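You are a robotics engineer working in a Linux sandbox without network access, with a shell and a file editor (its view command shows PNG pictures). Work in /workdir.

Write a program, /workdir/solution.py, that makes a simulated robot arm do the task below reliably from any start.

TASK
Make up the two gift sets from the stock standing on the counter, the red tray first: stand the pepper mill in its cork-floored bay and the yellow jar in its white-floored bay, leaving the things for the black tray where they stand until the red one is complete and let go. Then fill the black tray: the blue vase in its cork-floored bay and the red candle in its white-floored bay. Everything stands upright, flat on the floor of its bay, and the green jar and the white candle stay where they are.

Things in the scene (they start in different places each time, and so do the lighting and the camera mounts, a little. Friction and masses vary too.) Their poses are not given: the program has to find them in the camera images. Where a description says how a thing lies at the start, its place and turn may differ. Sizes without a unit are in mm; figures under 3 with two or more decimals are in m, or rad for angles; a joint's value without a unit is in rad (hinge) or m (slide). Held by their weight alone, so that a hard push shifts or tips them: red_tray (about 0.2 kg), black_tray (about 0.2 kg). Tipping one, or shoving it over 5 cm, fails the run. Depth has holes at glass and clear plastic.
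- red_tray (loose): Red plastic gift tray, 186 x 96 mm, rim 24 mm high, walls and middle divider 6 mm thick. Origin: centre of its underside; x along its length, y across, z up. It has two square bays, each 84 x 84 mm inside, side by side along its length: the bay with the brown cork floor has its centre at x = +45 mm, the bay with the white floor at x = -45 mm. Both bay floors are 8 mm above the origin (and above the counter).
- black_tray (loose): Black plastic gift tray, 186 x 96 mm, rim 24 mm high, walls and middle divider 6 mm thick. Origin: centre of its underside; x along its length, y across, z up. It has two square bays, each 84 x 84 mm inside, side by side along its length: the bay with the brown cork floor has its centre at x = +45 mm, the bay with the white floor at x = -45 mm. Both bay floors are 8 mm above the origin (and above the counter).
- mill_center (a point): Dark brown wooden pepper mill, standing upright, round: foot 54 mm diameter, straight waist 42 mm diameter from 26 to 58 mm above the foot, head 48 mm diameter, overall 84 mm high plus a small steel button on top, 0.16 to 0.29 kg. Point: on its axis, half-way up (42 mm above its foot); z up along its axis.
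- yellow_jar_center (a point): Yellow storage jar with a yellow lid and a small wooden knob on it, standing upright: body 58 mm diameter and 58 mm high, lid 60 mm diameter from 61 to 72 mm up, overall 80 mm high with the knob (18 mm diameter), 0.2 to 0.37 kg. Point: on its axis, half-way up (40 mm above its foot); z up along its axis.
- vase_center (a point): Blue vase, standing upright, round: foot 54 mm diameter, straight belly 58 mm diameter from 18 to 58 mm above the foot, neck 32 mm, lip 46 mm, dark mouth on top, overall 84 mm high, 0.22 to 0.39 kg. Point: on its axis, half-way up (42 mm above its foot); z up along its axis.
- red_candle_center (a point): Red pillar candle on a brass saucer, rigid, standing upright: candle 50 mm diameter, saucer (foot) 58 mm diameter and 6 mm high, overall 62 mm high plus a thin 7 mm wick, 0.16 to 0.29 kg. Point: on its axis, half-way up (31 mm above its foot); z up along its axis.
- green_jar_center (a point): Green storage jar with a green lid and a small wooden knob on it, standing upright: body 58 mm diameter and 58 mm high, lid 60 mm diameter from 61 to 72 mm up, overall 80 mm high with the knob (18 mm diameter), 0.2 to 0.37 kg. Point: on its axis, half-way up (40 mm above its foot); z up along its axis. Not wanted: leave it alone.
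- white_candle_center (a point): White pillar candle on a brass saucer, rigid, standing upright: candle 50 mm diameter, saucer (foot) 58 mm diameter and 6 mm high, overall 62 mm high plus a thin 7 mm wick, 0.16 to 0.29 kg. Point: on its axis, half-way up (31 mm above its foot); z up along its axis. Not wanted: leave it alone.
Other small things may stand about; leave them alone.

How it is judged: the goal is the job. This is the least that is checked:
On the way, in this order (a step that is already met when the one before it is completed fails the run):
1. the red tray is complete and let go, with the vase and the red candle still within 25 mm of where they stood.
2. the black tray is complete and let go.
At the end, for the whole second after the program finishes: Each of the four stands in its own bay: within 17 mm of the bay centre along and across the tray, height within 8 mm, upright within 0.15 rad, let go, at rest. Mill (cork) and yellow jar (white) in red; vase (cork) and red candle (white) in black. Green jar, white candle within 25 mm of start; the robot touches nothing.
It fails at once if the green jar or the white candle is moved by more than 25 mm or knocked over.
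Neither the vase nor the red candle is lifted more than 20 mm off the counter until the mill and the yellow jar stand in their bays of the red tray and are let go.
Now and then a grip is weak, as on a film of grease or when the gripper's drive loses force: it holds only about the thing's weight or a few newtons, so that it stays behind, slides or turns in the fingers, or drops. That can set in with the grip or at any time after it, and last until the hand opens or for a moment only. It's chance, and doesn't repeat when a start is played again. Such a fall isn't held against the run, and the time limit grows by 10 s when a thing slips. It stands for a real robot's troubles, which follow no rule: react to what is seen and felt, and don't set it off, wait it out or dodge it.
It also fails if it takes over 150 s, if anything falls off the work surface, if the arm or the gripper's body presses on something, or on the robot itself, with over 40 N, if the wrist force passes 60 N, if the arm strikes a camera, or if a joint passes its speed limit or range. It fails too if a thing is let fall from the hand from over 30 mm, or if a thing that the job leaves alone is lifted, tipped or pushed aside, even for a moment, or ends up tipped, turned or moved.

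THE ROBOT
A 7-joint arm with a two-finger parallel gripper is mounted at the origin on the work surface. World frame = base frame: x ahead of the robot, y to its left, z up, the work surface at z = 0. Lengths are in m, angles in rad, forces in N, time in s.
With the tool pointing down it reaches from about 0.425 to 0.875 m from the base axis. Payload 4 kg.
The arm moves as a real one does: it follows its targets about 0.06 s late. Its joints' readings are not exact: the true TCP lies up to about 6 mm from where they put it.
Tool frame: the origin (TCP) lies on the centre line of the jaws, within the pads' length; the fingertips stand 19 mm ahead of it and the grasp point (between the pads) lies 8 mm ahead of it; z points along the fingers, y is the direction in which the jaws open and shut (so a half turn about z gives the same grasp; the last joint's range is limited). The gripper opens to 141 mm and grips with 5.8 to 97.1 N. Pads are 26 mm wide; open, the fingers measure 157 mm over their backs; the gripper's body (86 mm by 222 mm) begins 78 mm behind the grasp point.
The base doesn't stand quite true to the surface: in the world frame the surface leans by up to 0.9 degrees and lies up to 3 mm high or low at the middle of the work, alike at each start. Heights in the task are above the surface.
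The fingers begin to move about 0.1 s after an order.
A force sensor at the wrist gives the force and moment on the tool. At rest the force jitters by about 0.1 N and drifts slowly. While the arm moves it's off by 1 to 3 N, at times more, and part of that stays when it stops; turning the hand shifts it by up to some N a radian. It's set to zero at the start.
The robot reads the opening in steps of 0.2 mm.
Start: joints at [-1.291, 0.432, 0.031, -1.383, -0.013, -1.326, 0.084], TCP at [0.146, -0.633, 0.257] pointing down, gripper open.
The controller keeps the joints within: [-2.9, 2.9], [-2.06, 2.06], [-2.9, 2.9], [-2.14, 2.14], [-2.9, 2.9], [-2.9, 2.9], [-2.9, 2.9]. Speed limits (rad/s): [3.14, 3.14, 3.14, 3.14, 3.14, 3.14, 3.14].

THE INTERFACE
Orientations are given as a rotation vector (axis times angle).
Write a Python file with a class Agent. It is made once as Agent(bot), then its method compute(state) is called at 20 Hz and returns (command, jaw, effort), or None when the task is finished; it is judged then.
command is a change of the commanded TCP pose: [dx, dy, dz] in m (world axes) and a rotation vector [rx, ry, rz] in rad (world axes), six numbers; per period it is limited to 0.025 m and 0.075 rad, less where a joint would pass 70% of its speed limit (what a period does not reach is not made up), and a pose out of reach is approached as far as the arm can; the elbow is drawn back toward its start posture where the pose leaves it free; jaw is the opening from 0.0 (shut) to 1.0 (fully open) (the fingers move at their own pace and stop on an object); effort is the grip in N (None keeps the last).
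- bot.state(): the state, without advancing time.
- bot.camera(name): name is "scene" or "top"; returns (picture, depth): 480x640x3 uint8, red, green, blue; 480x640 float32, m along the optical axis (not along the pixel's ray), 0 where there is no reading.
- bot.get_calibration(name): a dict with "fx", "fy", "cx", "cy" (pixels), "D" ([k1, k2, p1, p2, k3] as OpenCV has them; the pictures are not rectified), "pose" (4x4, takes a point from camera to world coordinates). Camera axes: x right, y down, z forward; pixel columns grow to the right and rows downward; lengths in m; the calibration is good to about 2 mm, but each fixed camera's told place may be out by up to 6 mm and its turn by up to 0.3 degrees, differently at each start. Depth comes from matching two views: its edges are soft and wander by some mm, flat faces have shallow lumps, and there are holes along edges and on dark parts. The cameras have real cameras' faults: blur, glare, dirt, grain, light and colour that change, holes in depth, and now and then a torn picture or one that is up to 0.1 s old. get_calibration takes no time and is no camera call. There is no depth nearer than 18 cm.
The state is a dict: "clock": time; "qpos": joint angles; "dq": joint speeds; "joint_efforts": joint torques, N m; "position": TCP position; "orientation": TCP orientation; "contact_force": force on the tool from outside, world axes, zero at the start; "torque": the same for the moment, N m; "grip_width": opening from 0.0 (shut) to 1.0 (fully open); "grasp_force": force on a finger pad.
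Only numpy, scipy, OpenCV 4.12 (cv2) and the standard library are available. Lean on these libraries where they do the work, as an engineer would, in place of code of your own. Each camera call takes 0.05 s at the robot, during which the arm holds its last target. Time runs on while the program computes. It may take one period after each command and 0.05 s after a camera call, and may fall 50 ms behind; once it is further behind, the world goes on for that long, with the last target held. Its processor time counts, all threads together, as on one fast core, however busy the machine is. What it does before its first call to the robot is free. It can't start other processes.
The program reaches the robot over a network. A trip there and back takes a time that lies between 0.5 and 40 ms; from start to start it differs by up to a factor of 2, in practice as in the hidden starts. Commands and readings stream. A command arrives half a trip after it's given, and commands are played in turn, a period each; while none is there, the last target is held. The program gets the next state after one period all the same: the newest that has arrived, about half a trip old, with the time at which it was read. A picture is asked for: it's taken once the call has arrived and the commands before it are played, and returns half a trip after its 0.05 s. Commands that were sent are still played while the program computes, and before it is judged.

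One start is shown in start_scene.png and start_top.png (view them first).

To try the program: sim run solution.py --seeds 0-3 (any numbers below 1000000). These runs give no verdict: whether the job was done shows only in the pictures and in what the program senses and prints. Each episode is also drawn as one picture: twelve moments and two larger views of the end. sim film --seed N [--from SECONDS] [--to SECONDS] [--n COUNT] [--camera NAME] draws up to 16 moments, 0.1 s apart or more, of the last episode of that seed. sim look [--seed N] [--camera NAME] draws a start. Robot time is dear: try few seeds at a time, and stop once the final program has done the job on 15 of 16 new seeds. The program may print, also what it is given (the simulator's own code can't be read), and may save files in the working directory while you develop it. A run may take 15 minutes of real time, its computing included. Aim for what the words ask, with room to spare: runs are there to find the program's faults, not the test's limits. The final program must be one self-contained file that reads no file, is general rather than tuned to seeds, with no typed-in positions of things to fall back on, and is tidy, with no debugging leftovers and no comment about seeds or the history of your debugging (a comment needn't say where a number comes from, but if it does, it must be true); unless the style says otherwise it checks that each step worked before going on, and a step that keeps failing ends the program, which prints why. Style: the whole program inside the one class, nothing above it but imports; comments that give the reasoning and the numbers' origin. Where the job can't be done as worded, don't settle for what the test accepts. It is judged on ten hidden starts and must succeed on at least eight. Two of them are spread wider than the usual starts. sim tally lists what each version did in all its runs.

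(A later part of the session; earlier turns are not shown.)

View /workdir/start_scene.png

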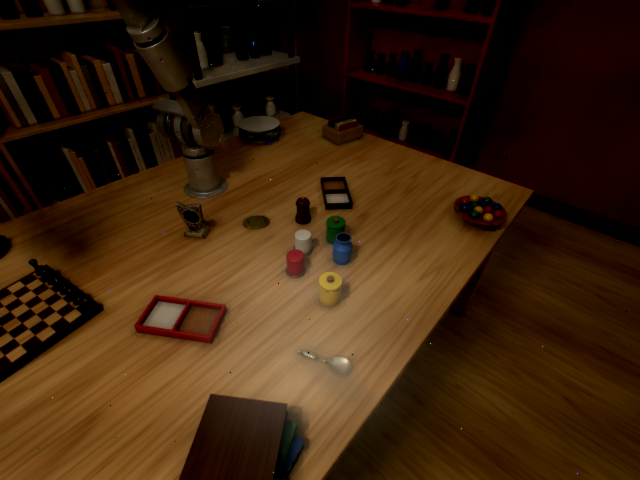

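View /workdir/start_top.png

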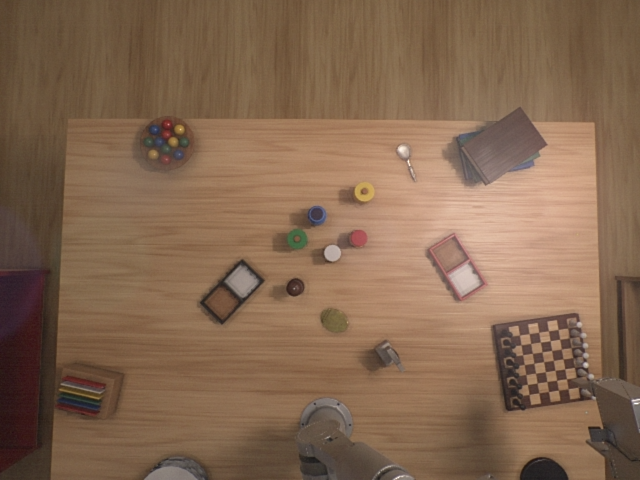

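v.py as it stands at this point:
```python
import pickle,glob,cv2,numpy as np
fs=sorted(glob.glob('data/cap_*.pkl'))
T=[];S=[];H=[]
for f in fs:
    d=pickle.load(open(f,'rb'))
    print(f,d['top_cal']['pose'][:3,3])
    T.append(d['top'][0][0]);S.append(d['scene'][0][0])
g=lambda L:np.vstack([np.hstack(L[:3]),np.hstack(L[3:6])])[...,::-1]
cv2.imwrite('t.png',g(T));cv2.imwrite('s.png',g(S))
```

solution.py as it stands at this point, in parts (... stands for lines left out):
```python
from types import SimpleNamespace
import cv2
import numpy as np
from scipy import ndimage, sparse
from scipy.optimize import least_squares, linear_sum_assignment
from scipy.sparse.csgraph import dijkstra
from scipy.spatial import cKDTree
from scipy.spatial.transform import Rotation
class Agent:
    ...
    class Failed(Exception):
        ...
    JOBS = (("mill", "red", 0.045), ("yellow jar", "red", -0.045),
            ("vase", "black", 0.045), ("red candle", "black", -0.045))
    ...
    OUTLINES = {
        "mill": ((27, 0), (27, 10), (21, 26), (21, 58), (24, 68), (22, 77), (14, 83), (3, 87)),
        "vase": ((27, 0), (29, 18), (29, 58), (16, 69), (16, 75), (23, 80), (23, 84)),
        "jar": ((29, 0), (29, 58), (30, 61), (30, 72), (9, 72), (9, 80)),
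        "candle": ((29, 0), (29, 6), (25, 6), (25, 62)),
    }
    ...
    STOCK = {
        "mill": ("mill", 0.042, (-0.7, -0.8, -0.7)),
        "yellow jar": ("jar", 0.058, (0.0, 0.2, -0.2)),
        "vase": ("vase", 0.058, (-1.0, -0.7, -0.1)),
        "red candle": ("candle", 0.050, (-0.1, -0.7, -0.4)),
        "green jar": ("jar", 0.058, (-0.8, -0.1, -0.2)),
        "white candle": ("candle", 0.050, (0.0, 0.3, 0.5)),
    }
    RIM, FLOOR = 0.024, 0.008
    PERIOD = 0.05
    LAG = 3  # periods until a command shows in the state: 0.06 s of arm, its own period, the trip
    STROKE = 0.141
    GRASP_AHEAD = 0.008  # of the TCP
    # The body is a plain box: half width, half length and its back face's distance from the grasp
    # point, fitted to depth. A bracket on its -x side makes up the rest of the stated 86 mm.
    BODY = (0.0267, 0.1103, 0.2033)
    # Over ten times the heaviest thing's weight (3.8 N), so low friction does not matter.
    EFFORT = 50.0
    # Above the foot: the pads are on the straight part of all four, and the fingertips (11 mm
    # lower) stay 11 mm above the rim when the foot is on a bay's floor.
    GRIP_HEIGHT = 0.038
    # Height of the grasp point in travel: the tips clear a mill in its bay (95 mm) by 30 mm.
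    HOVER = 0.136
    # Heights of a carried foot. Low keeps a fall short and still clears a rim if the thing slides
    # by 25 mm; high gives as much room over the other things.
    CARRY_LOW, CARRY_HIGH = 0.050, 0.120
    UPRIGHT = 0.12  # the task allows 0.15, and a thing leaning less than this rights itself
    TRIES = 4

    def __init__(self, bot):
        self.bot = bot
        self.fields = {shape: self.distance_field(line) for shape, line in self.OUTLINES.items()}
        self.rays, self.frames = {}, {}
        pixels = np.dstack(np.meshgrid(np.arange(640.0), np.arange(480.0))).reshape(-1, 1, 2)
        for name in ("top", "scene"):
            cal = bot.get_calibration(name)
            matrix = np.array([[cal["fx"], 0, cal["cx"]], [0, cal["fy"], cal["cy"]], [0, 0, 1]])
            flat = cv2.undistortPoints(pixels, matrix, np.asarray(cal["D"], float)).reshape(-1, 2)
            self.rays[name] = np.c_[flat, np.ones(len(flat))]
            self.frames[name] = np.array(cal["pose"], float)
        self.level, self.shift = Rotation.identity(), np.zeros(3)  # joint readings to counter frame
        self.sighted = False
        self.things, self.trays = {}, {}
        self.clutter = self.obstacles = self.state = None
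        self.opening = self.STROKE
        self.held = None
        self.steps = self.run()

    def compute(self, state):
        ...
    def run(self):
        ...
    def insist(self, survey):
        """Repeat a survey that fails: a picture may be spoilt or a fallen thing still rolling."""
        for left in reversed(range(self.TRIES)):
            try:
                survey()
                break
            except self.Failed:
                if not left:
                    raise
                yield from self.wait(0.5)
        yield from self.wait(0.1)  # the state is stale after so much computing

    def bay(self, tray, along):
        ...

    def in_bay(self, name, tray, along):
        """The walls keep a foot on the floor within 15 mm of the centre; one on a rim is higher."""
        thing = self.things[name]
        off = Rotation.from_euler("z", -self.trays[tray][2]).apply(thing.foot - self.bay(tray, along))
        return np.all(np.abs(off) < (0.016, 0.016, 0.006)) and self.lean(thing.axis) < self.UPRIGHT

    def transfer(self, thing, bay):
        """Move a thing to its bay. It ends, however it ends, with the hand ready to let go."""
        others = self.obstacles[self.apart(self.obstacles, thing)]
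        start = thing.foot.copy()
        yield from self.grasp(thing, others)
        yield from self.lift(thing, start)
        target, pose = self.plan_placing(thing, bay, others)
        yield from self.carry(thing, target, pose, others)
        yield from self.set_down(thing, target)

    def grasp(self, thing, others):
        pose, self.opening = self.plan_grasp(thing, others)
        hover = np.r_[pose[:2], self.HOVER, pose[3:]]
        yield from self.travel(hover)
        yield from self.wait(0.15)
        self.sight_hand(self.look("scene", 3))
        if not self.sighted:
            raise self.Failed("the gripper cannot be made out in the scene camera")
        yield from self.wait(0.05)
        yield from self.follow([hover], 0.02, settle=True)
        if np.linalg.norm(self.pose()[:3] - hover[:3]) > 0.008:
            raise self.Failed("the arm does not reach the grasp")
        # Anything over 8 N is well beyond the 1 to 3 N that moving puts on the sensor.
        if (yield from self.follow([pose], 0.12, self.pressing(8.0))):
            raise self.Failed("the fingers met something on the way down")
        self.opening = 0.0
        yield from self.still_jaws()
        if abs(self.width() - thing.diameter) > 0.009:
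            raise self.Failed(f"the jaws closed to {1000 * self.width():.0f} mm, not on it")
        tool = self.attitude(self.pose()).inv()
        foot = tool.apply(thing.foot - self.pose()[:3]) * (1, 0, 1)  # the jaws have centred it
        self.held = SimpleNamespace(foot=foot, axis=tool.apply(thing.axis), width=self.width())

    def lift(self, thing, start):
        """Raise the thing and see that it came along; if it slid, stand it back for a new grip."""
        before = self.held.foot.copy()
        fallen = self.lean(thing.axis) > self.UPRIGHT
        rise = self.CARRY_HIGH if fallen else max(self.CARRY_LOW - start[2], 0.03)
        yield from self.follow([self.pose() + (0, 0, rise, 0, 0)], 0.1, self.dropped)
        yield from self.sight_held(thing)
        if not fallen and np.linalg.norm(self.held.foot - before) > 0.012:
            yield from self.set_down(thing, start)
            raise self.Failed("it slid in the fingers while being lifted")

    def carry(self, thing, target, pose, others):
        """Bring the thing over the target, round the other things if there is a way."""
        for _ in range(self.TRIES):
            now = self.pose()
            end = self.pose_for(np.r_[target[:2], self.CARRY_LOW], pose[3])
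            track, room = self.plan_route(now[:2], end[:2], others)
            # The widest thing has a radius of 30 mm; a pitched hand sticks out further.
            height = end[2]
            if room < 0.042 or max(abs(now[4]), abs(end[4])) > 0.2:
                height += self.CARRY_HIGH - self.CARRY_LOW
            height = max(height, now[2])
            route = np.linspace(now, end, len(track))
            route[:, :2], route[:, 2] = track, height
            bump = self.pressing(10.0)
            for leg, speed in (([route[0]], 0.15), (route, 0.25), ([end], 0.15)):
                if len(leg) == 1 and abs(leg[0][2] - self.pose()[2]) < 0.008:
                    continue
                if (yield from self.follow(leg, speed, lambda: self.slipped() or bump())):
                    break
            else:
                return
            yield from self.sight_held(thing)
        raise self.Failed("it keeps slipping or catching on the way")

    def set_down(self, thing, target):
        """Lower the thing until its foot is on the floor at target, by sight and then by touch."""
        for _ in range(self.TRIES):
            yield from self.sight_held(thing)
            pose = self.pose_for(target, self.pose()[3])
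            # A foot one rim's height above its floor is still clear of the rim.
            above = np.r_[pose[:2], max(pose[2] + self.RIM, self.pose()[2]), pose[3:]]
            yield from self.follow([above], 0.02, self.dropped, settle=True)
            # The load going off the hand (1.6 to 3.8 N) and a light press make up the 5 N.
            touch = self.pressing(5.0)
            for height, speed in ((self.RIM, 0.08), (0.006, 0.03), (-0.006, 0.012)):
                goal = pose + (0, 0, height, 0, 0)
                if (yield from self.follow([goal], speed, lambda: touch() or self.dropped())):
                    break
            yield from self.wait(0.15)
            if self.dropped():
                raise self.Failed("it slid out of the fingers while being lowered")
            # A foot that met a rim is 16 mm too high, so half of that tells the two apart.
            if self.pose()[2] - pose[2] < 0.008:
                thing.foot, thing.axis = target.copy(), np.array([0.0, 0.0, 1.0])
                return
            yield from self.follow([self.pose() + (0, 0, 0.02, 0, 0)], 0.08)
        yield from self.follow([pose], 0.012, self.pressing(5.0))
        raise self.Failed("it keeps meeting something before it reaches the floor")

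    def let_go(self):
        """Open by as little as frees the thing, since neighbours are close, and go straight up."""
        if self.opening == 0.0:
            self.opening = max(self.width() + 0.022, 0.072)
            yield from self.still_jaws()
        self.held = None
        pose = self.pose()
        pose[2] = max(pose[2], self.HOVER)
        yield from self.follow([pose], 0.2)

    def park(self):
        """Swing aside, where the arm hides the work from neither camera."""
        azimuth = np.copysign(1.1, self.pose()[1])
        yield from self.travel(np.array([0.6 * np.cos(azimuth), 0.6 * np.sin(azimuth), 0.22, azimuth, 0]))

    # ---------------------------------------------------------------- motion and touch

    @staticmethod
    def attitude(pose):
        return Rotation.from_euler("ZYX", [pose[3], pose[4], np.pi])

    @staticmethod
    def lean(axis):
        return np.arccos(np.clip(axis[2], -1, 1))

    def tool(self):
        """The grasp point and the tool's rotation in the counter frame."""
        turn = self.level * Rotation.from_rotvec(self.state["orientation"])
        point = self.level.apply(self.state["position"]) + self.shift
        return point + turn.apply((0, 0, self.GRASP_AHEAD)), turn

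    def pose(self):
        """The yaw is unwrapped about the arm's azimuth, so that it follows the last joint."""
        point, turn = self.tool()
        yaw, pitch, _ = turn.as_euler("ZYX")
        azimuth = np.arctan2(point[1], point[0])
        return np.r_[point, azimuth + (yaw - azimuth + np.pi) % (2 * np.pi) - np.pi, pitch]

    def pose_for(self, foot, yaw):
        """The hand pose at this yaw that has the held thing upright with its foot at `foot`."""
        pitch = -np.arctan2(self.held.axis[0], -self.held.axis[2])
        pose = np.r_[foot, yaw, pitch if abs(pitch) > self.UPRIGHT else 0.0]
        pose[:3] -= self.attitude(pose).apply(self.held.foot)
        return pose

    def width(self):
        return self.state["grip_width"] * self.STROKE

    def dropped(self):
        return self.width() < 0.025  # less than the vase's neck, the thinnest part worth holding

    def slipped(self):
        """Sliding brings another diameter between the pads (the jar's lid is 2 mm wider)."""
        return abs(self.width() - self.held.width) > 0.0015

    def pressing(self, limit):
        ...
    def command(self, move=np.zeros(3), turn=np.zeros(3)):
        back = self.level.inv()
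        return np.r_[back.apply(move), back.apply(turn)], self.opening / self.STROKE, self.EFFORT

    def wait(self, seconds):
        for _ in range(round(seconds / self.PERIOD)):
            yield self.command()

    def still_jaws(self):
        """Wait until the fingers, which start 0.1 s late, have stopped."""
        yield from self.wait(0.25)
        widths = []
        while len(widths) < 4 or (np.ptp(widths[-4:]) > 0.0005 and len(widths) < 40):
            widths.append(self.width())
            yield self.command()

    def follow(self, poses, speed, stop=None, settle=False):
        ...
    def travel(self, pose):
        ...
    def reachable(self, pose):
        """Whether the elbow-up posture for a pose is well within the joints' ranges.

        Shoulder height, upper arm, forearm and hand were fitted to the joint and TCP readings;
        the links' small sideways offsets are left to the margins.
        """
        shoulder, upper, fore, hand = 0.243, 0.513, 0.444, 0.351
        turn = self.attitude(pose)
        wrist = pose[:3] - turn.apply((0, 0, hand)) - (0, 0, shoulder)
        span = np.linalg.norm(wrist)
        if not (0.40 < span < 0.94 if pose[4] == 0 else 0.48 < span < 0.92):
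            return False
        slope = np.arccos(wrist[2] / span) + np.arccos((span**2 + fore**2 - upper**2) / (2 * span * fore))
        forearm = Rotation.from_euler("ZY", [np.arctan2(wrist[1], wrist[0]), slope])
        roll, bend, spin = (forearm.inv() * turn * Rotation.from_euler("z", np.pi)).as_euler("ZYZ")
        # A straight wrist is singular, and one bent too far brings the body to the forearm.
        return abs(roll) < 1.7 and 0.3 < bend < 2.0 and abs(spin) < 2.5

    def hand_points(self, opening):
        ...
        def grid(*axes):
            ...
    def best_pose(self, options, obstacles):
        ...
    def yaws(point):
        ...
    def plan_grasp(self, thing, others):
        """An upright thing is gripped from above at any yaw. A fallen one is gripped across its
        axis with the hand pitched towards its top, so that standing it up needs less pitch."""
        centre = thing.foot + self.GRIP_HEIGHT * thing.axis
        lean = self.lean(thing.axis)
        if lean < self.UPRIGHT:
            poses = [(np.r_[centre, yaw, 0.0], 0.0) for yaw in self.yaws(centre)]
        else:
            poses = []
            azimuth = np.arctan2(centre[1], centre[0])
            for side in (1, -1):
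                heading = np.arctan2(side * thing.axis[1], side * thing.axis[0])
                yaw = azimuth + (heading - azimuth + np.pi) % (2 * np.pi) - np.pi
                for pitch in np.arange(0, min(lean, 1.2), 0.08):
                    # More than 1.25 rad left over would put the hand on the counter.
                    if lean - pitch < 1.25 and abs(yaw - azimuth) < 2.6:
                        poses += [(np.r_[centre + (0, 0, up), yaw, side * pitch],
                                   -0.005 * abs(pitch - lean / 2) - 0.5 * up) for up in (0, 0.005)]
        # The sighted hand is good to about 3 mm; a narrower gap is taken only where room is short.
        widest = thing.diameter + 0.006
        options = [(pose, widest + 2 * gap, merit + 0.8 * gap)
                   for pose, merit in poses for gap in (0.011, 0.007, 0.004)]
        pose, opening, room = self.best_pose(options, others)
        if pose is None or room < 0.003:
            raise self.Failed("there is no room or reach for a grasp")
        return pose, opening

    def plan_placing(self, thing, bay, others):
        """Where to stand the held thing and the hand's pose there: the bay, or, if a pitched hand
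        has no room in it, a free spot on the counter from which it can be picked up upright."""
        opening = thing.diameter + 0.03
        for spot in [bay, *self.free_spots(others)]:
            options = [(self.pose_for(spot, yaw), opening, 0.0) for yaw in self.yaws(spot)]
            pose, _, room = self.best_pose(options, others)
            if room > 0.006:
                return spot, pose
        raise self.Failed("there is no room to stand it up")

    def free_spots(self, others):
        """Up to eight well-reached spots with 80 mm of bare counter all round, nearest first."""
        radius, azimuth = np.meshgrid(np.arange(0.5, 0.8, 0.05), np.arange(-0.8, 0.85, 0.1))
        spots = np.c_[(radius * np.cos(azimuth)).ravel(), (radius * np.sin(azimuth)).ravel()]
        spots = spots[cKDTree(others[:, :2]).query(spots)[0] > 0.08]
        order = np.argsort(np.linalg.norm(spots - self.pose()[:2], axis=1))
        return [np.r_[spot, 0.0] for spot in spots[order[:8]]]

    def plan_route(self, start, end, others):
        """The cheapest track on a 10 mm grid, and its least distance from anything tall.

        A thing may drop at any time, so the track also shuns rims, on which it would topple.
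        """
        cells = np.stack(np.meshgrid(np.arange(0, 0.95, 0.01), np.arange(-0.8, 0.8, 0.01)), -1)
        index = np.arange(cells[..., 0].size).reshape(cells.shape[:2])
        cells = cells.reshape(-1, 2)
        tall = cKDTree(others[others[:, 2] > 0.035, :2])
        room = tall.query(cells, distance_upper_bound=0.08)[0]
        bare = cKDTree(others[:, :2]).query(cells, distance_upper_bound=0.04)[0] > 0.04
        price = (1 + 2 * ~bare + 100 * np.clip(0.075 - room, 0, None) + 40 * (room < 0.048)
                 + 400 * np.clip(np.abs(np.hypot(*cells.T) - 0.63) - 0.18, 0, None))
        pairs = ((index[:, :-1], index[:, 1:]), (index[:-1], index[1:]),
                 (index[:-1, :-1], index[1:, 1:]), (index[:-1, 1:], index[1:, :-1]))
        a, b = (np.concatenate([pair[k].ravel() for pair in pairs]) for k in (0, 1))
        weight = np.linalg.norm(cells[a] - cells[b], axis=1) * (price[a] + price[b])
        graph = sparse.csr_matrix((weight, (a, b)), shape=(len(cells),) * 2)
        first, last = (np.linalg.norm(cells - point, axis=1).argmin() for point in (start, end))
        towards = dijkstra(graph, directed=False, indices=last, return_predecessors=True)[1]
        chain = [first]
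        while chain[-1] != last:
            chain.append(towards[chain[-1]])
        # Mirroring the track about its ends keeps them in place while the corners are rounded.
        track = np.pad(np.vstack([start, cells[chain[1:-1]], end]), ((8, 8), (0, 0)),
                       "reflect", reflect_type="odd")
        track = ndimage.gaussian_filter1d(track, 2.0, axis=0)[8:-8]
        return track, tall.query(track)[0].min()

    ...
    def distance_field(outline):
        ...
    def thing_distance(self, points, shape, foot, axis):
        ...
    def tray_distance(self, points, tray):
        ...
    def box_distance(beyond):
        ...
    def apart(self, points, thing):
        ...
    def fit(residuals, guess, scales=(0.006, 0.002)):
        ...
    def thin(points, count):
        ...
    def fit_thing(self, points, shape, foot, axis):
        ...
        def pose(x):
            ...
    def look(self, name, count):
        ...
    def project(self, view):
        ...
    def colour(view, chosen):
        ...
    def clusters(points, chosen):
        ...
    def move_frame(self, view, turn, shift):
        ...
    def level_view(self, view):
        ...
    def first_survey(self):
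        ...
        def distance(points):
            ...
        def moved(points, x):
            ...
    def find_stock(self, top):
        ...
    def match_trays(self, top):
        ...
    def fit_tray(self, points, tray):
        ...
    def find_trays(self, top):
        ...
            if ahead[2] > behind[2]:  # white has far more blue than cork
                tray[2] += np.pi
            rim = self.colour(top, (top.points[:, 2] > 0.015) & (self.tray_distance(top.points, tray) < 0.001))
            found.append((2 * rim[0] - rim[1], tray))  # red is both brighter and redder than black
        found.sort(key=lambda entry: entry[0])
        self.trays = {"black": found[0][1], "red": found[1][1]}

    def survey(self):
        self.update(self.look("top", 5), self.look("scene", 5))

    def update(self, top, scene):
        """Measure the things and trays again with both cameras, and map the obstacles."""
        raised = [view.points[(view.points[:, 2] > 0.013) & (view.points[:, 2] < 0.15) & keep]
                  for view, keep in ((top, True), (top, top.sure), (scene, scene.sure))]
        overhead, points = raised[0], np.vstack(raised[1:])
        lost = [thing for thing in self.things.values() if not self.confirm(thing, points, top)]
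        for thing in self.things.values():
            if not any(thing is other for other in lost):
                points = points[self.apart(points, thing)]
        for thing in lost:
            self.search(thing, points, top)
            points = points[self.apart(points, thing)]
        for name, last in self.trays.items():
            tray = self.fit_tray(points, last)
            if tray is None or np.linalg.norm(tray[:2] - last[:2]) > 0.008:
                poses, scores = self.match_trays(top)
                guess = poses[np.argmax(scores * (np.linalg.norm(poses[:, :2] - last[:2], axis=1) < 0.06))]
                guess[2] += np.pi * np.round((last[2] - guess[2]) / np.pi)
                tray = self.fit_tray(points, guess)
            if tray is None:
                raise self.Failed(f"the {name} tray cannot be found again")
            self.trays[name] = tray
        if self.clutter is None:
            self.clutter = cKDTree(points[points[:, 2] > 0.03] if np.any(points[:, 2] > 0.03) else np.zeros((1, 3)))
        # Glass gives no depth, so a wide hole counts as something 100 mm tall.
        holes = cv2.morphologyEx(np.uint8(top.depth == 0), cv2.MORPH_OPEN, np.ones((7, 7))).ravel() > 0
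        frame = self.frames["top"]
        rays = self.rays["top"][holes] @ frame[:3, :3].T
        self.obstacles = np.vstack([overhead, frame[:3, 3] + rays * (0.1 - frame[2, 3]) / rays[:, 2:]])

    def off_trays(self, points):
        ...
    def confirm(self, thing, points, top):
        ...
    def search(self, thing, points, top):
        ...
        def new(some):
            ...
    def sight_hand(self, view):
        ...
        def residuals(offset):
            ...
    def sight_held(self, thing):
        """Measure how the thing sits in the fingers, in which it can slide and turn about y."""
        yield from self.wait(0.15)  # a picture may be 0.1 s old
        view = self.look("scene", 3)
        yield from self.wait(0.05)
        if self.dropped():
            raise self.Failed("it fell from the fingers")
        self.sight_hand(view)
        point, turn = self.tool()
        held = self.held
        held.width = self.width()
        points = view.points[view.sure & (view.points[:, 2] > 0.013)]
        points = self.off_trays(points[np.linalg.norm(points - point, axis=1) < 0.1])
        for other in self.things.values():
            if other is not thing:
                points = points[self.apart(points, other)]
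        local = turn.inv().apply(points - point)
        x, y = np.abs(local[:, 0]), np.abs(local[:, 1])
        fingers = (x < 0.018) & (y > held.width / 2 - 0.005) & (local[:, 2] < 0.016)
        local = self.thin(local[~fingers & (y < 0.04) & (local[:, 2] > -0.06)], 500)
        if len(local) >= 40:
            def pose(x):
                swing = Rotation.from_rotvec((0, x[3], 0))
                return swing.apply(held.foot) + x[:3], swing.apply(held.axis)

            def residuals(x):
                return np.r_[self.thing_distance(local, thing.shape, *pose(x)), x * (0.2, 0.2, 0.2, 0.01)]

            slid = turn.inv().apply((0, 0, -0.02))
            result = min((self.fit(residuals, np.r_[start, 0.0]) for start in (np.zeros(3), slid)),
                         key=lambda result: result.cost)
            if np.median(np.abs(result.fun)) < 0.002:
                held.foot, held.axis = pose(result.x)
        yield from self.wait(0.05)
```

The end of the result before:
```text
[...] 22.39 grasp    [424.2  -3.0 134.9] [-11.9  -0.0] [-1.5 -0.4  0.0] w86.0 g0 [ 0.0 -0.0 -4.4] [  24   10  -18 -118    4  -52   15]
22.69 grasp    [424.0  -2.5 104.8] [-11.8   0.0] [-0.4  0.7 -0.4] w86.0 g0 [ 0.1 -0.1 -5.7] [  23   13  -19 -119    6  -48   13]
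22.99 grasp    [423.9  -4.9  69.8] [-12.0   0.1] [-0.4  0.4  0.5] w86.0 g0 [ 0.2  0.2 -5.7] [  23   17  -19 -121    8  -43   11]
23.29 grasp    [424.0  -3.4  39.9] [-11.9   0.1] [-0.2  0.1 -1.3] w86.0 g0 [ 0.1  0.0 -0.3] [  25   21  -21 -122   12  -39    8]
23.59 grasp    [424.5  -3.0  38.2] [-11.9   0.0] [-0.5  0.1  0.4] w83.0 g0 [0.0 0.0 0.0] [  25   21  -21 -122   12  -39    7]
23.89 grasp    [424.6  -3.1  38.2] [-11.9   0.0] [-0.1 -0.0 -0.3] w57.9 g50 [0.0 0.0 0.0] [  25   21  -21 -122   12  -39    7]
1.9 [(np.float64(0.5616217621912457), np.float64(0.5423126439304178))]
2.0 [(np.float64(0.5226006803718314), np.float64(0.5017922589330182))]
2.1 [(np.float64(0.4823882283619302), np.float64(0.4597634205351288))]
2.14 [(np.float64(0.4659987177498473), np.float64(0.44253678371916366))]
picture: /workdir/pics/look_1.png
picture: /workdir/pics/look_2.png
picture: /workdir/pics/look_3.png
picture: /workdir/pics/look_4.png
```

```bash
cd /workdir; python3 - <<'E'
s=open('solution.py').read()
def rep(a,b,n=1):
    global s
    assert s.count(a)>=1,a
    s=s.replace(a,b)
a=s.index("    def transfer(");b=s.index("    def let_go(")
s=s[:a]+'''    def transfer(self, thing, bay):
        """Move a thing to its bay. However this ends, it is then safe to open the hand."""
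        others = self.obstacles[self.apart(self.obstacles, thing)]
        yield from self.grasp(thing, others)
        origin = self.pose()
        try:
            yield from self.lift(thing)
            target, pose = self.plan_placing(thing, bay, others)
            yield from self.carry(thing, target, pose[3], others)
            yield from self.set_down(thing, target)
        except self.Failed:
            if not self.lost_it():
                yield from self.put_aside(thing, origin, others)
            raise

    def grasp(self, thing, others):
        pose, opening = self.plan_grasp(thing, others)
        self.opening = opening
        hover = np.r_[pose[:2], self.HOVER, pose[3:]]
        yield from self.travel(hover)
        yield from self.wait(0.15)
        self.sight_hand(self.look("scene", 3))
        if not self.sighted:
            raise self.Failed("the gripper cannot be made out in the scene camera")
        yield from self.wait(0.05)
        yield from self.follow([hover], 0.02, settle=True)
        if np.linalg.norm(self.pose()[:3] - hover[:3]) > 0.008:
            raise self.Failed("the arm does not reach the grasp")
        empty = self.state["contact_force"][2]
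        # 8 N is well beyond the 1 to 3 N that moving puts on the sensor.
        if (yield from self.follow([pose], 0.12, self.pressing(8.0))):
            raise self.Failed("the fingers met something on the way down")
        for _ in range(self.TRIES):
            yield from self.move_jaws(0.0)
            if not self.weak():
                break
            print(f"{self.state['clock']:.1f} s, {thing.name}: the grip is weak; gripping again")
            yield from self.move_jaws(opening)
        if abs(self.width() - thing.diameter) > 0.009 or self.weak():
            raise self.Failed(f"no firm grip, with the jaws at {1000 * self.width():.0f} mm")
        tool = self.attitude(self.pose()).inv()
        foot = tool.apply(thing.foot - self.pose()[:3]) * (1, 0, 1)  # the jaws have centred it
        self.held = SimpleNamespace(foot=foot, first_foot=foot, axis=tool.apply(thing.axis),
                                    width=self.width(), empty=empty)

    def lift(self, thing):
        """Raise the thing to a carrying height and see that it came along."""
        height = self.CARRY_LOW if self.lean(thing.axis) < self.UPRIGHT else self.CARRY_HIGH
        rise = max(height - self.underside(thing), 0.02)
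        yield from self.follow([self.pose() + (0, 0, rise, 0, 0)], 0.12, self.slipped)
        yield from self.check_grip(thing)

    def check_grip(self, thing):
        """A thing that slid a little and is firm again can go on; otherwise it needs a new grip."""
        yield from self.sight_held(thing)
        if self.weak():
            raise self.Failed("the grip has gone weak")
        if np.linalg.norm(self.held.foot - self.held.first_foot) > 0.016:  # half a pad's length
            raise self.Failed("it has slid in the fingers")

    def carry(self, thing, target, yaw, others):
        """Bring the thing upright over the target, stopping to look if it slips or catches."""
        for _ in range(self.TRIES):
            end = self.pose_for(np.r_[target[:2], self.CARRY_LOW], yaw)
            if not (yield from self.convey(end, others, 0.25, self.slipped)):
                return
            yield from self.check_grip(thing)
        raise self.Failed("it keeps slipping or catching on the way")

    def convey(self, end, others, speed, stop):
        """Carry round the other things if there is a way, else over them; True if cut short."""
        now = self.pose()
        track, room = self.plan_route(now[:2], end[:2], others)
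        # The widest thing has a radius of 30 mm; a steeply pitched hand sticks out further.
        over = room < 0.042 or max(abs(now[4]), abs(end[4])) > 0.3
        route = np.linspace(now, end, len(track))
        route[:, :2], route[:, 2] = track, max(now[2], end[2] + over * (self.CARRY_HIGH - self.CARRY_LOW))
        bump = self.pressing(10.0)
        for leg, pace in (([route[0]], 0.12), (route, speed), ([end], 0.12)):
            if len(leg) == 1 and abs(leg[0][2] - self.pose()[2]) < 0.008:
                continue
            if (yield from self.follow(leg, pace, lambda: stop() or bump())):
                # Stopping dead would fling a loosely held thing; an obstacle leaves no choice.
                step = self.last_move * (not bump())
                for share in (0.7, 0.4, 0.15):
                    yield self.command(share * step)
                return True
        return False

    def set_down(self, thing, target):
        """Lower the thing until its foot is on the floor at target, by sight and then by touch."""
        for _ in range(self.TRIES):
            yield from self.sight_held(thing)
            pose = self.pose_for(target, self.pose()[3])
            # A foot one rim's height above its floor is still clear of the rim.
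            above = np.r_[pose[:2], max(pose[2] + self.RIM, self.pose()[2]), pose[3:]]
            yield from self.follow([above], 0.02, self.dropped, settle=True)
            yield from self.lower(pose, 0.05)
            if self.lost_it():
                raise self.Failed("it slid out of the fingers while being lowered")
            # A foot that met a rim is 16 mm too high, so half of that tells the two apart.
            # If the stop came early because the thing slid down, the next look shows that.
            if self.pose()[2] - pose[2] < 0.008:
                thing.foot, thing.axis = target.copy(), np.array([0.0, 0.0, 1.0])
                return
            yield from self.follow([self.pose() + (0, 0, 0.01, 0, 0)], 0.05)
            if self.unloaded():
                raise self.Failed("it stays behind when the hand rises")
        raise self.Failed("it keeps meeting something before it reaches the floor")

    def lower(self, pose, speed):
        """Go down until the held thing touches, which is expected at `pose`.

        The arm is about 8 N/mm stiff and runs on for LAG periods, hence the slow finish and the
        step back. The load going off the hand (1.6 to 3.8 N) and a light press make up the 5 N.
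        """
        touch = self.pressing(5.0)
        for height, pace in ((self.RIM, speed), (0.005, 0.025), (-0.008, 0.012)):
            goal = pose + (0, 0, height, 0, 0)
            if goal[2] < self.pose()[2] and (yield from self.follow([goal], pace, lambda: touch() or self.dropped())):
                yield self.command(np.array([0, 0, 2 * pace * self.PERIOD]))
                break
        yield from self.wait(0.1)

    def put_aside(self, thing, origin, others):
        """Rest a badly held thing on the nearest bare counter, or else back where it was taken."""
        now = self.pose()
        drop = np.array([0, 0, self.underside(thing), 0, 0])
        pose = np.r_[origin[:2], now[2] - drop[2], origin[3:]]
        if np.linalg.norm(now[:2] - origin[:2]) > 0.01:
            for spot in self.free_spots(others, 0.05):
                resting = np.r_[spot[:2], now[2:]] - drop
                if self.best_pose([(resting, thing.diameter + 0.03, 0.0)], others)[2] > 0.006:
                    pose = resting
                    break
        if np.linalg.norm(now[:2] - pose[:2]) > 0.01 or np.abs(now[3:] - pose[3:]).max() > 0.1:
            yield from self.convey(pose + (0, 0, self.CARRY_LOW, 0, 0), others, 0.12, self.dropped)
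        # Slowly throughout, since the thing may hang lower than it was seen to.
        yield from self.lower(pose, 0.03)
        point, turn = self.tool()
        thing.foot, thing.axis = point + turn.apply(self.held.foot), turn.apply(self.held.axis)

'''+s[b:]
rep('''            self.opening = max(self.width() + 0.022, 0.072)
            yield from self.still_jaws()
''','''            yield from self.move_jaws(max(self.width() + 0.022, 0.072))
''')
rep('''    def still_jaws(self):
        """Wait until the fingers, which start 0.1 s late, have stopped."""
''','''    def move_jaws(self, opening):
        """Order an opening and wait until the fingers, which start 0.1 s late, have stopped."""
        self.opening = opening
''')
rep('''        azimuth = np.copysign(1.1, self.pose()[1])
''','''        side = np.copysign(1.0, self.pose()[1])
        widest = max(side * np.arctan2(tray[1], tray[0]) for tray in self.trays.values())
        azimuth = side * np.clip(widest + 0.4, 1.1, 1.5)
''')
rep('''        return abs(self.width() - self.held.width) > 0.0015
''','''        return self.weak() or abs(self.width() - self.held.width) > 0.0015

    def weak(self):
        return self.state["grasp_force"] < 0.6 * self.EFFORT

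    def unloaded(self):
        """At rest: whether the wrist feels less than half the lightest thing's 1.6 N."""
        return self.held.empty - self.state["contact_force"][2] < 0.8

    def lost_it(self):
        """Fingers without force may not close after a fall, but then the weight is gone too."""
        return self.dropped() or (self.state["grasp_force"] < 0.5 and self.unloaded())

    def underside(self, thing):
        """The height of the held thing's lowest point."""
        point, turn = self.tool()
        lean = self.lean(turn.apply(self.held.axis))
        lowest = np.min(np.array(self.OUTLINES[thing.shape]) @ (-np.sin(lean), np.cos(lean))) / 1000
        return point[2] + turn.apply(self.held.foot)[2] + lowest
''')
rep('''        back = self.level.inv()
''','''        self.last_move = move
        back = self.level.inv()
''')
rep("        self.held = None\n        self.steps","        self.held = None\n        self.last_move = np.zeros(3)\n        self.steps")
rep('''        if self.dropped():
            raise self.Failed("it fell from''','''        if self.lost_it():
            raise self.Failed("it fell from''')
rep('''    # Over ten times the heaviest thing's weight (3.8 N), so low friction does not matter.
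    EFFORT = 50.0''','''    # Holds the heaviest thing (3.8 N) five times over at a friction of 0.3, yet is low enough to
    # let the pads slide rather than press the wrist to its 60 N limit.
    EFFORT = 32.0''')
rep('''Low keeps a fall short and still clears a rim if the thing slides
    # by 25 mm; high gives as much room over the other things.
    CARRY_LOW, CARRY_HIGH = 0.050, 0.120''','''Low keeps a fall short enough to end upright, yet leaves the
    # fingertips above a fallen thing's top (84 mm); high clears the other things by 25 mm or more.
    CARRY_LOW, CARRY_HIGH = 0.060, 0.120''')
rep('''        for left in reversed(range(self.TRIES)):''','''        for left in reversed(range(10)):''')
rep("0.40 < span < 0.94 if pose[4] == 0 else 0.48 < span < 0.92","(0.44 if pose[4] == 0 else 0.47) < span < 0.93")
rep('''            poses = [(np.r_[centre, yaw, 0.0], 0.0) for yaw in self.yaws(centre)]
''','''            # A slight pitch moves the wrist by 70 mm, which helps at the edge of the reach.
            poses = [(np.r_[centre, yaw, pitch], -0.05 * abs(pitch))
                     for yaw in self.yaws(centre) for pitch in (0.0, -0.2, 0.2)]
''')
rep("*self.free_spots(others)]","*self.free_spots(others, 0.08)]")
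a=s.index("    def free_spots(");b=s.index("    def plan_route(")
s=s[:a]+'''    def free_spots(self, others, margin):
        """Up to twelve well-reached spots with bare counter within the margin, nearest first."""
        spots = np.mgrid[-12:13, -12:13].reshape(2, -1).T * 0.025 + self.pose()[:2]
        spots = spots[(cKDTree(others[:, :2]).query(spots)[0] > margin)
                      & (np.abs(np.hypot(*spots.T) - 0.62) < 0.17) & (spots[:, 0] > 0.3)]
        order = np.argsort(np.linalg.norm(spots - self.pose()[:2], axis=1))
        return [np.r_[spot, 0.0] for spot in spots[order[:12]]]

'''+s[b:]
rep('''            slid = turn.inv().apply((0, 0, -0.02))
            result = min((self.fit(residuals, np.r_[start, 0.0]) for start in (np.zeros(3), slid)),
''','''            down = turn.inv().apply((0, 0, -1.0))
            result = min((self.fit(residuals, np.r_[slide * down, 0.0]) for slide in (0.0, 0.02, 0.04)),
''')
rep('''    def survey(self):
        self.update(self.look("top", 5), self.look("scene", 5))
''','''    def survey(self):
        before = [thing.foot for thing in self.things.values()]
        self.update(self.look("top", 5), self.look("scene", 5))
        for thing, foot in zip(self.things.values(), before):
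            if self.lean(thing.axis) > self.UPRIGHT and np.linalg.norm(thing.foot - foot) > 0.004:
                raise self.Failed(f"the {thing.name} does not come to rest")
''')
rep('''        self.obstacles = np.vstack([overhead, frame[:3, 3] + rays * (0.1 - frame[2, 3]) / rays[:, 2:]])
''','''        glass = frame[:3, 3] + rays * (0.1 - frame[2, 3]) / rays[:, 2:]
        # Flat things, on which nothing should be stood, show only when the noise is averaged out.
        heights = np.zeros(top.depth.size, np.float32)
        heights[top.pixels] = top.points[:, 2].clip(None, 0.008)
        flat = cv2.blur(heights.reshape(top.depth.shape), (5, 5)).ravel()[top.pixels] > 0.0055
        self.obstacles = np.vstack([overhead, glass, top.points[flat & (top.points[:, 2] < 0.013)]])
''')
open('solution.py','w').write(s)
E
cat > v7.py <<'E'
import pickle,glob,numpy as np,cv2
from solution import Agent
class Bot:
    def __init__(s,d): s.d=d;s.i=0
    def get_calibration(s,n): return s.d[n+'_cal']
    def camera(s,n): s.i+=1; return s.d[n][s.i%len(s.d[n])]
ims=[]
for f in sorted(glob.glob('data/cap_*')):
    d=pickle.load(open(f,'rb'));a=Agent(Bot(d));a.state=d['st'];a.first_survey()
    im=np.full((500,640,3),255,'u1')
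    th=a.things['vase'];O=a.obstacles;O=O[a.apart(O,th)]
    for p in O: cv2.circle(im,(int(320-p[1]*450),int(490-p[0]*450)),1,(0,0,255) if p[2]>.035 else (0,160,0) if p[2]>.013 else (255,0,0),-1)
    for p in a.plan_route(th.foot[:2],a.bay('black',.045)[:2],O)[0]: cv2.circle(im,(int(320-p[1]*450),int(490-p[0]*450)),1,(0,0,0),-1)
    ims.append(im)
cv2.imwrite('t.png',np.vstack([np.hstack(ims[:3]),np.hstack(ims[3:])]))
E
python3 v7.py
cat solution.py > scan.py; cat >> scan.py <<'E'
import pickle
np.set_printoptions(precision=2,suppress=True,linewidth=200)
Base=Agent
class Agent(Base):
    def look(s,n,c):
        v=super().look(n,c); s.__dict__['v'+n]=v; return v
    def compute(s,st):
        s.state=st; s.first_survey()
        out=[]
        for n,t,al in s.JOBS:
            th=s.things[n];o=s.obstacles[s.apart(s.obstacles,th)];p,op=s.plan_grasp(th,o)
            out.append('%s r%.3f p%.1f gap%.0f room%.0f bay r%.2f az%.2f'%(n[:4],np.hypot(*th.foot[:2]),p[4],(op-th.diameter)*500,1e3*s.plan_route(th.foot[:2],s.bay(t,al)[:2],o)[1],np.hypot(*s.bay(t,al)[:2]),np.arctan2(*s.bay(t,al)[1::-1])))
        print(' | '.join(out))
        im=s.vtop.pictures[2][...,::-1].copy();F=np.linalg.inv(s.frames['top'])
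        def px(p): q=F@np.r_[p,1]; return int(319+391*q[0]/q[2]),int(238.5+391*q[1]/q[2])
        for n,t in s.things.items(): cv2.putText(im,n[0].upper(),np.add(px(t.foot+(0,0,.07)),(9,-5)),0,.45,(0,0,0),2)
        for n in s.trays: cv2.putText(im,n[0]+'c',np.add(px(s.bay(n,.045)),(-8,4)),0,.4,(255,0,0),1)
        cv2.imwrite('data/scan_%.4f.png'%s.bot.get_calibration('top')['pose'][0,3],im[130:330,130:520])
E
sim run scan.py --seeds 10-33 | grep -v -e peaks -e printed -e 'ran ('
python3 -c "
import cv2,glob,numpy as np
I=[cv2.imread(f) for f in glob.glob('data/scan_*')];I+=[I[0]*0]*(25-len(I))
cv2.imwrite('s.png',np.vstack([np.hstack(I[i:i+5]) for i in range(0,25,5)]))"
```

View /workdir/t.png

View /workdir/s.png

```text
    mill r0.502 p0.0 gap14 room73 bay r0.65 az0.37 | yell r0.600 p0.0 gap14 room73 bay r0.73 az0.44 | vase r0.698 p0.0 gap14 room73 bay r0.53 az-0.66 | red  r0.703 p0.0 gap14 room74 bay r0.61 az-0.71
    mill r0.449 p0.0 gap14 room56 bay r0.47 az0.52 | yell r0.580 p0.0 gap14 room93 bay r0.56 az0.47 | vase r0.551 p0.0 gap14 room77 bay r0.58 az-0.80 | red  r0.521 p0.0 gap14 room128 bay r0.58 az-0.65
    mill r0.527 p0.0 gap14 room69 bay r0.57 az-0.54 | yell r0.607 p0.0 gap14 room75 bay r0.57 az-0.39 | vase r0.688 p0.0 gap14 room76 bay r0.66 az0.60 | red  r0.438 p0.0 gap14 room101 bay r0.75 az0.61
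    mill r0.536 p0.0 gap14 room56 bay r0.50 az-0.52 | yell r0.662 p0.0 gap14 room62 bay r0.45 az-0.35 | vase r0.578 p0.0 gap14 room61 bay r0.54 az0.48 | red  r0.710 p0.0 gap14 room95 bay r0.62 az0.42
    mill r0.503 p0.0 gap14 room76 bay r0.65 az-0.42 | yell r0.607 p0.0 gap14 room62 bay r0.73 az-0.48 | vase r0.657 p0.0 gap14 room49 bay r0.70 az0.38 | red  r0.425 p0.0 gap14 room78 bay r0.66 az0.27
    mill r0.599 p0.0 gap14 room68 bay r0.53 az0.46 | yell r0.597 p0.0 gap14 room55 bay r0.62 az0.43 | vase r0.529 p0.0 gap14 room73 bay r0.59 az-0.44 | red  r0.714 p0.0 gap14 room55 bay r0.52 az-0.35
    mill r0.543 p0.0 gap14 room67 bay r0.64 az-0.70 | yell r0.604 p0.0 gap14 room101 bay r0.56 az-0.66 | vase r0.428 p0.0 gap14 room75 bay r0.63 az0.55 | red  r0.467 p0.0 gap14 room143 bay r0.65 az0.41
    mill r0.608 p0.0 gap14 room70 bay r0.50 az0.40 | yell r0.698 p0.0 gap14 room68 bay r0.48 az0.57 | vase r0.626 p0.0 gap14 room68 bay r0.61 az-0.65 | red  r0.464 p0.0 gap14 room70 bay r0.59 az-0.80
    mill r0.514 p0.0 gap14 room65 bay r0.53 az-0.52 | yell r0.658 p0.0 gap14 room65 bay r0.58 az-0.39 | vase r0.707 p0.0 gap14 room75 bay r0.73 az0.53 | red  r0.487 p0.0 gap14 room65 bay r0.64 az0.54
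    mill r0.561 p0.0 gap14 room72 bay r0.67 az-0.61 | yell r0.454 p0.0 gap14 room66 bay r0.72 az-0.50 | vase r0.679 p0.0 gap14 room89 bay r0.51 az0.43 | red  r0.631 p0.0 gap14 room75 bay r0.43 az0.46
    mill r0.635 p0.0 gap14 room51 bay r0.58 az-0.57 | yell r0.548 p0.0 gap14 room54 bay r0.51 az-0.68 | vase r0.439 p0.0 gap14 room67 bay r0.65 az0.50 | red  r0.553 p0.0 gap14 room58 bay r0.73 az0.43
    mill r0.527 p0.0 gap14 room68 bay r0.59 az0.68 | yell r0.614 p0.0 gap14 room76 bay r0.68 az0.67 | vase r0.694 p0.0 gap14 room113 bay r0.56 az-0.64 | red  r0.521 p0.0 gap14 room66 bay r0.59 az-0.49
    mill r0.449 p0.0 gap14 room64 bay r0.57 az-0.37 | yell r0.613 p0.0 gap14 room72 bay r0.55 az-0.53 | vase r0.576 p0.0 gap14 room99 bay r0.69 az0.66 | red  r0.558 p0.0 gap14 room56 bay r0.69 az0.53
    mill r0.687 p0.0 gap14 room58 bay r0.66 az0.34 | yell r0.525 p0.0 gap14 room58 bay r0.75 az0.39 | vase r0.459 p0.0 gap14 room59 bay r0.63 az-0.52 | red  r0.507 p0.0 gap14 room59 bay r0.61 az-0.38
    mill r0.533 p0.0 gap14 room60 bay r0.71 az-0.36 | yell r0.640 p0.0 gap14 room62 bay r0.63 az-0.41 | vase r0.560 p0.0 gap14 room57 bay r0.47 az0.46 | red  r0.490 p0.0 gap14 room60 bay r0.56 az0.48
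    mill r0.659 p0.0 gap14 room72 bay r0.51 az0.27 | yell r0.624 p0.0 gap14 room80 bay r0.47 az0.45 | vase r0.543 p0.0 gap14 room72 bay r0.68 az-0.55 | red  r0.462 p0.0 gap14 room132 bay r0.75 az-0.64
    mill r0.718 p0.0 gap14 room111 bay r0.49 az0.56 | yell r0.569 p0.0 gap14 room71 bay r0.43 az0.42 | vase r0.485 p0.0 gap14 room74 bay r0.56 az-0.60 | red  r0.528 p0.0 gap14 room62 bay r0.56 az-0.44
    mill r0.634 p0.0 gap14 room126 bay r0.60 az-0.55 | yell r0.462 p0.0 gap14 room93 bay r0.52 az-0.46 | vase r0.690 p0.0 gap14 room74 bay r0.65 az0.59 | red  r0.540 p0.0 gap14 room79 bay r0.72 az0.67
    mill r0.554 p0.0 gap14 room53 bay r0.66 az0.46 | yell r0.716 p0.0 gap14 room70 bay r0.75 az0.43 | vase r0.706 p0.0 gap14 room67 bay r0.43 az-0.51 | red  r0.545 p0.0 gap14 room119 bay r0.52 az-0.48
    mill r0.482 p0.0 gap14 room96 bay r0.58 az0.51 | yell r0.647 p0.0 gap14 room66 bay r0.63 az0.64 | vase r0.710 p0.0 gap14 room56 bay r0.68 az-0.34 | red  r0.675 p0.0 gap14 room81 bay r0.60 az-0.29
    mill r0.573 p0.0 gap14 room73 bay r0.59 az0.64 | yell r0.662 p0.0 gap14 room54 bay r0.50 az0.65 | vase r0.457 p0.0 gap14 room74 bay r0.63 az-0.64 | red  r0.674 p0.0 gap14 room69 bay r0.66 az-0.51
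    mill r0.640 p0.0 gap14 room56 bay r0.70 az-0.50 | yell r0.644 p0.0 gap14 room72 bay r0.61 az-0.55 | vase r0.546 p0.0 gap14 room63 bay r0.59 az0.52 | red  r0.578 p0.0 gap14 room67 bay r0.67 az0.59
    mill r0.679 p0.0 gap14 room126 bay r0.63 az-0.74 | yell r0.681 p0.0 gap14 room39 bay r0.55 az-0.67 | vase r0.428 p0.0 gap14 room60 bay r0.49 az0.55 | red  r0.701 p0.0 gap14 room60 bay r0.41 az0.44
    mill r0.618 p0.0 gap14 room55 bay r0.58 az-0.73 | yell r0.623 p0.0 gap14 room62 bay r0.52 az-0.61 | vase r0.453 p0.0 gap14 room55 bay r0.67 az0.62 | red  r0.679 p0.0 gap14 room53 bay r0.59 az0.67
24 run
```

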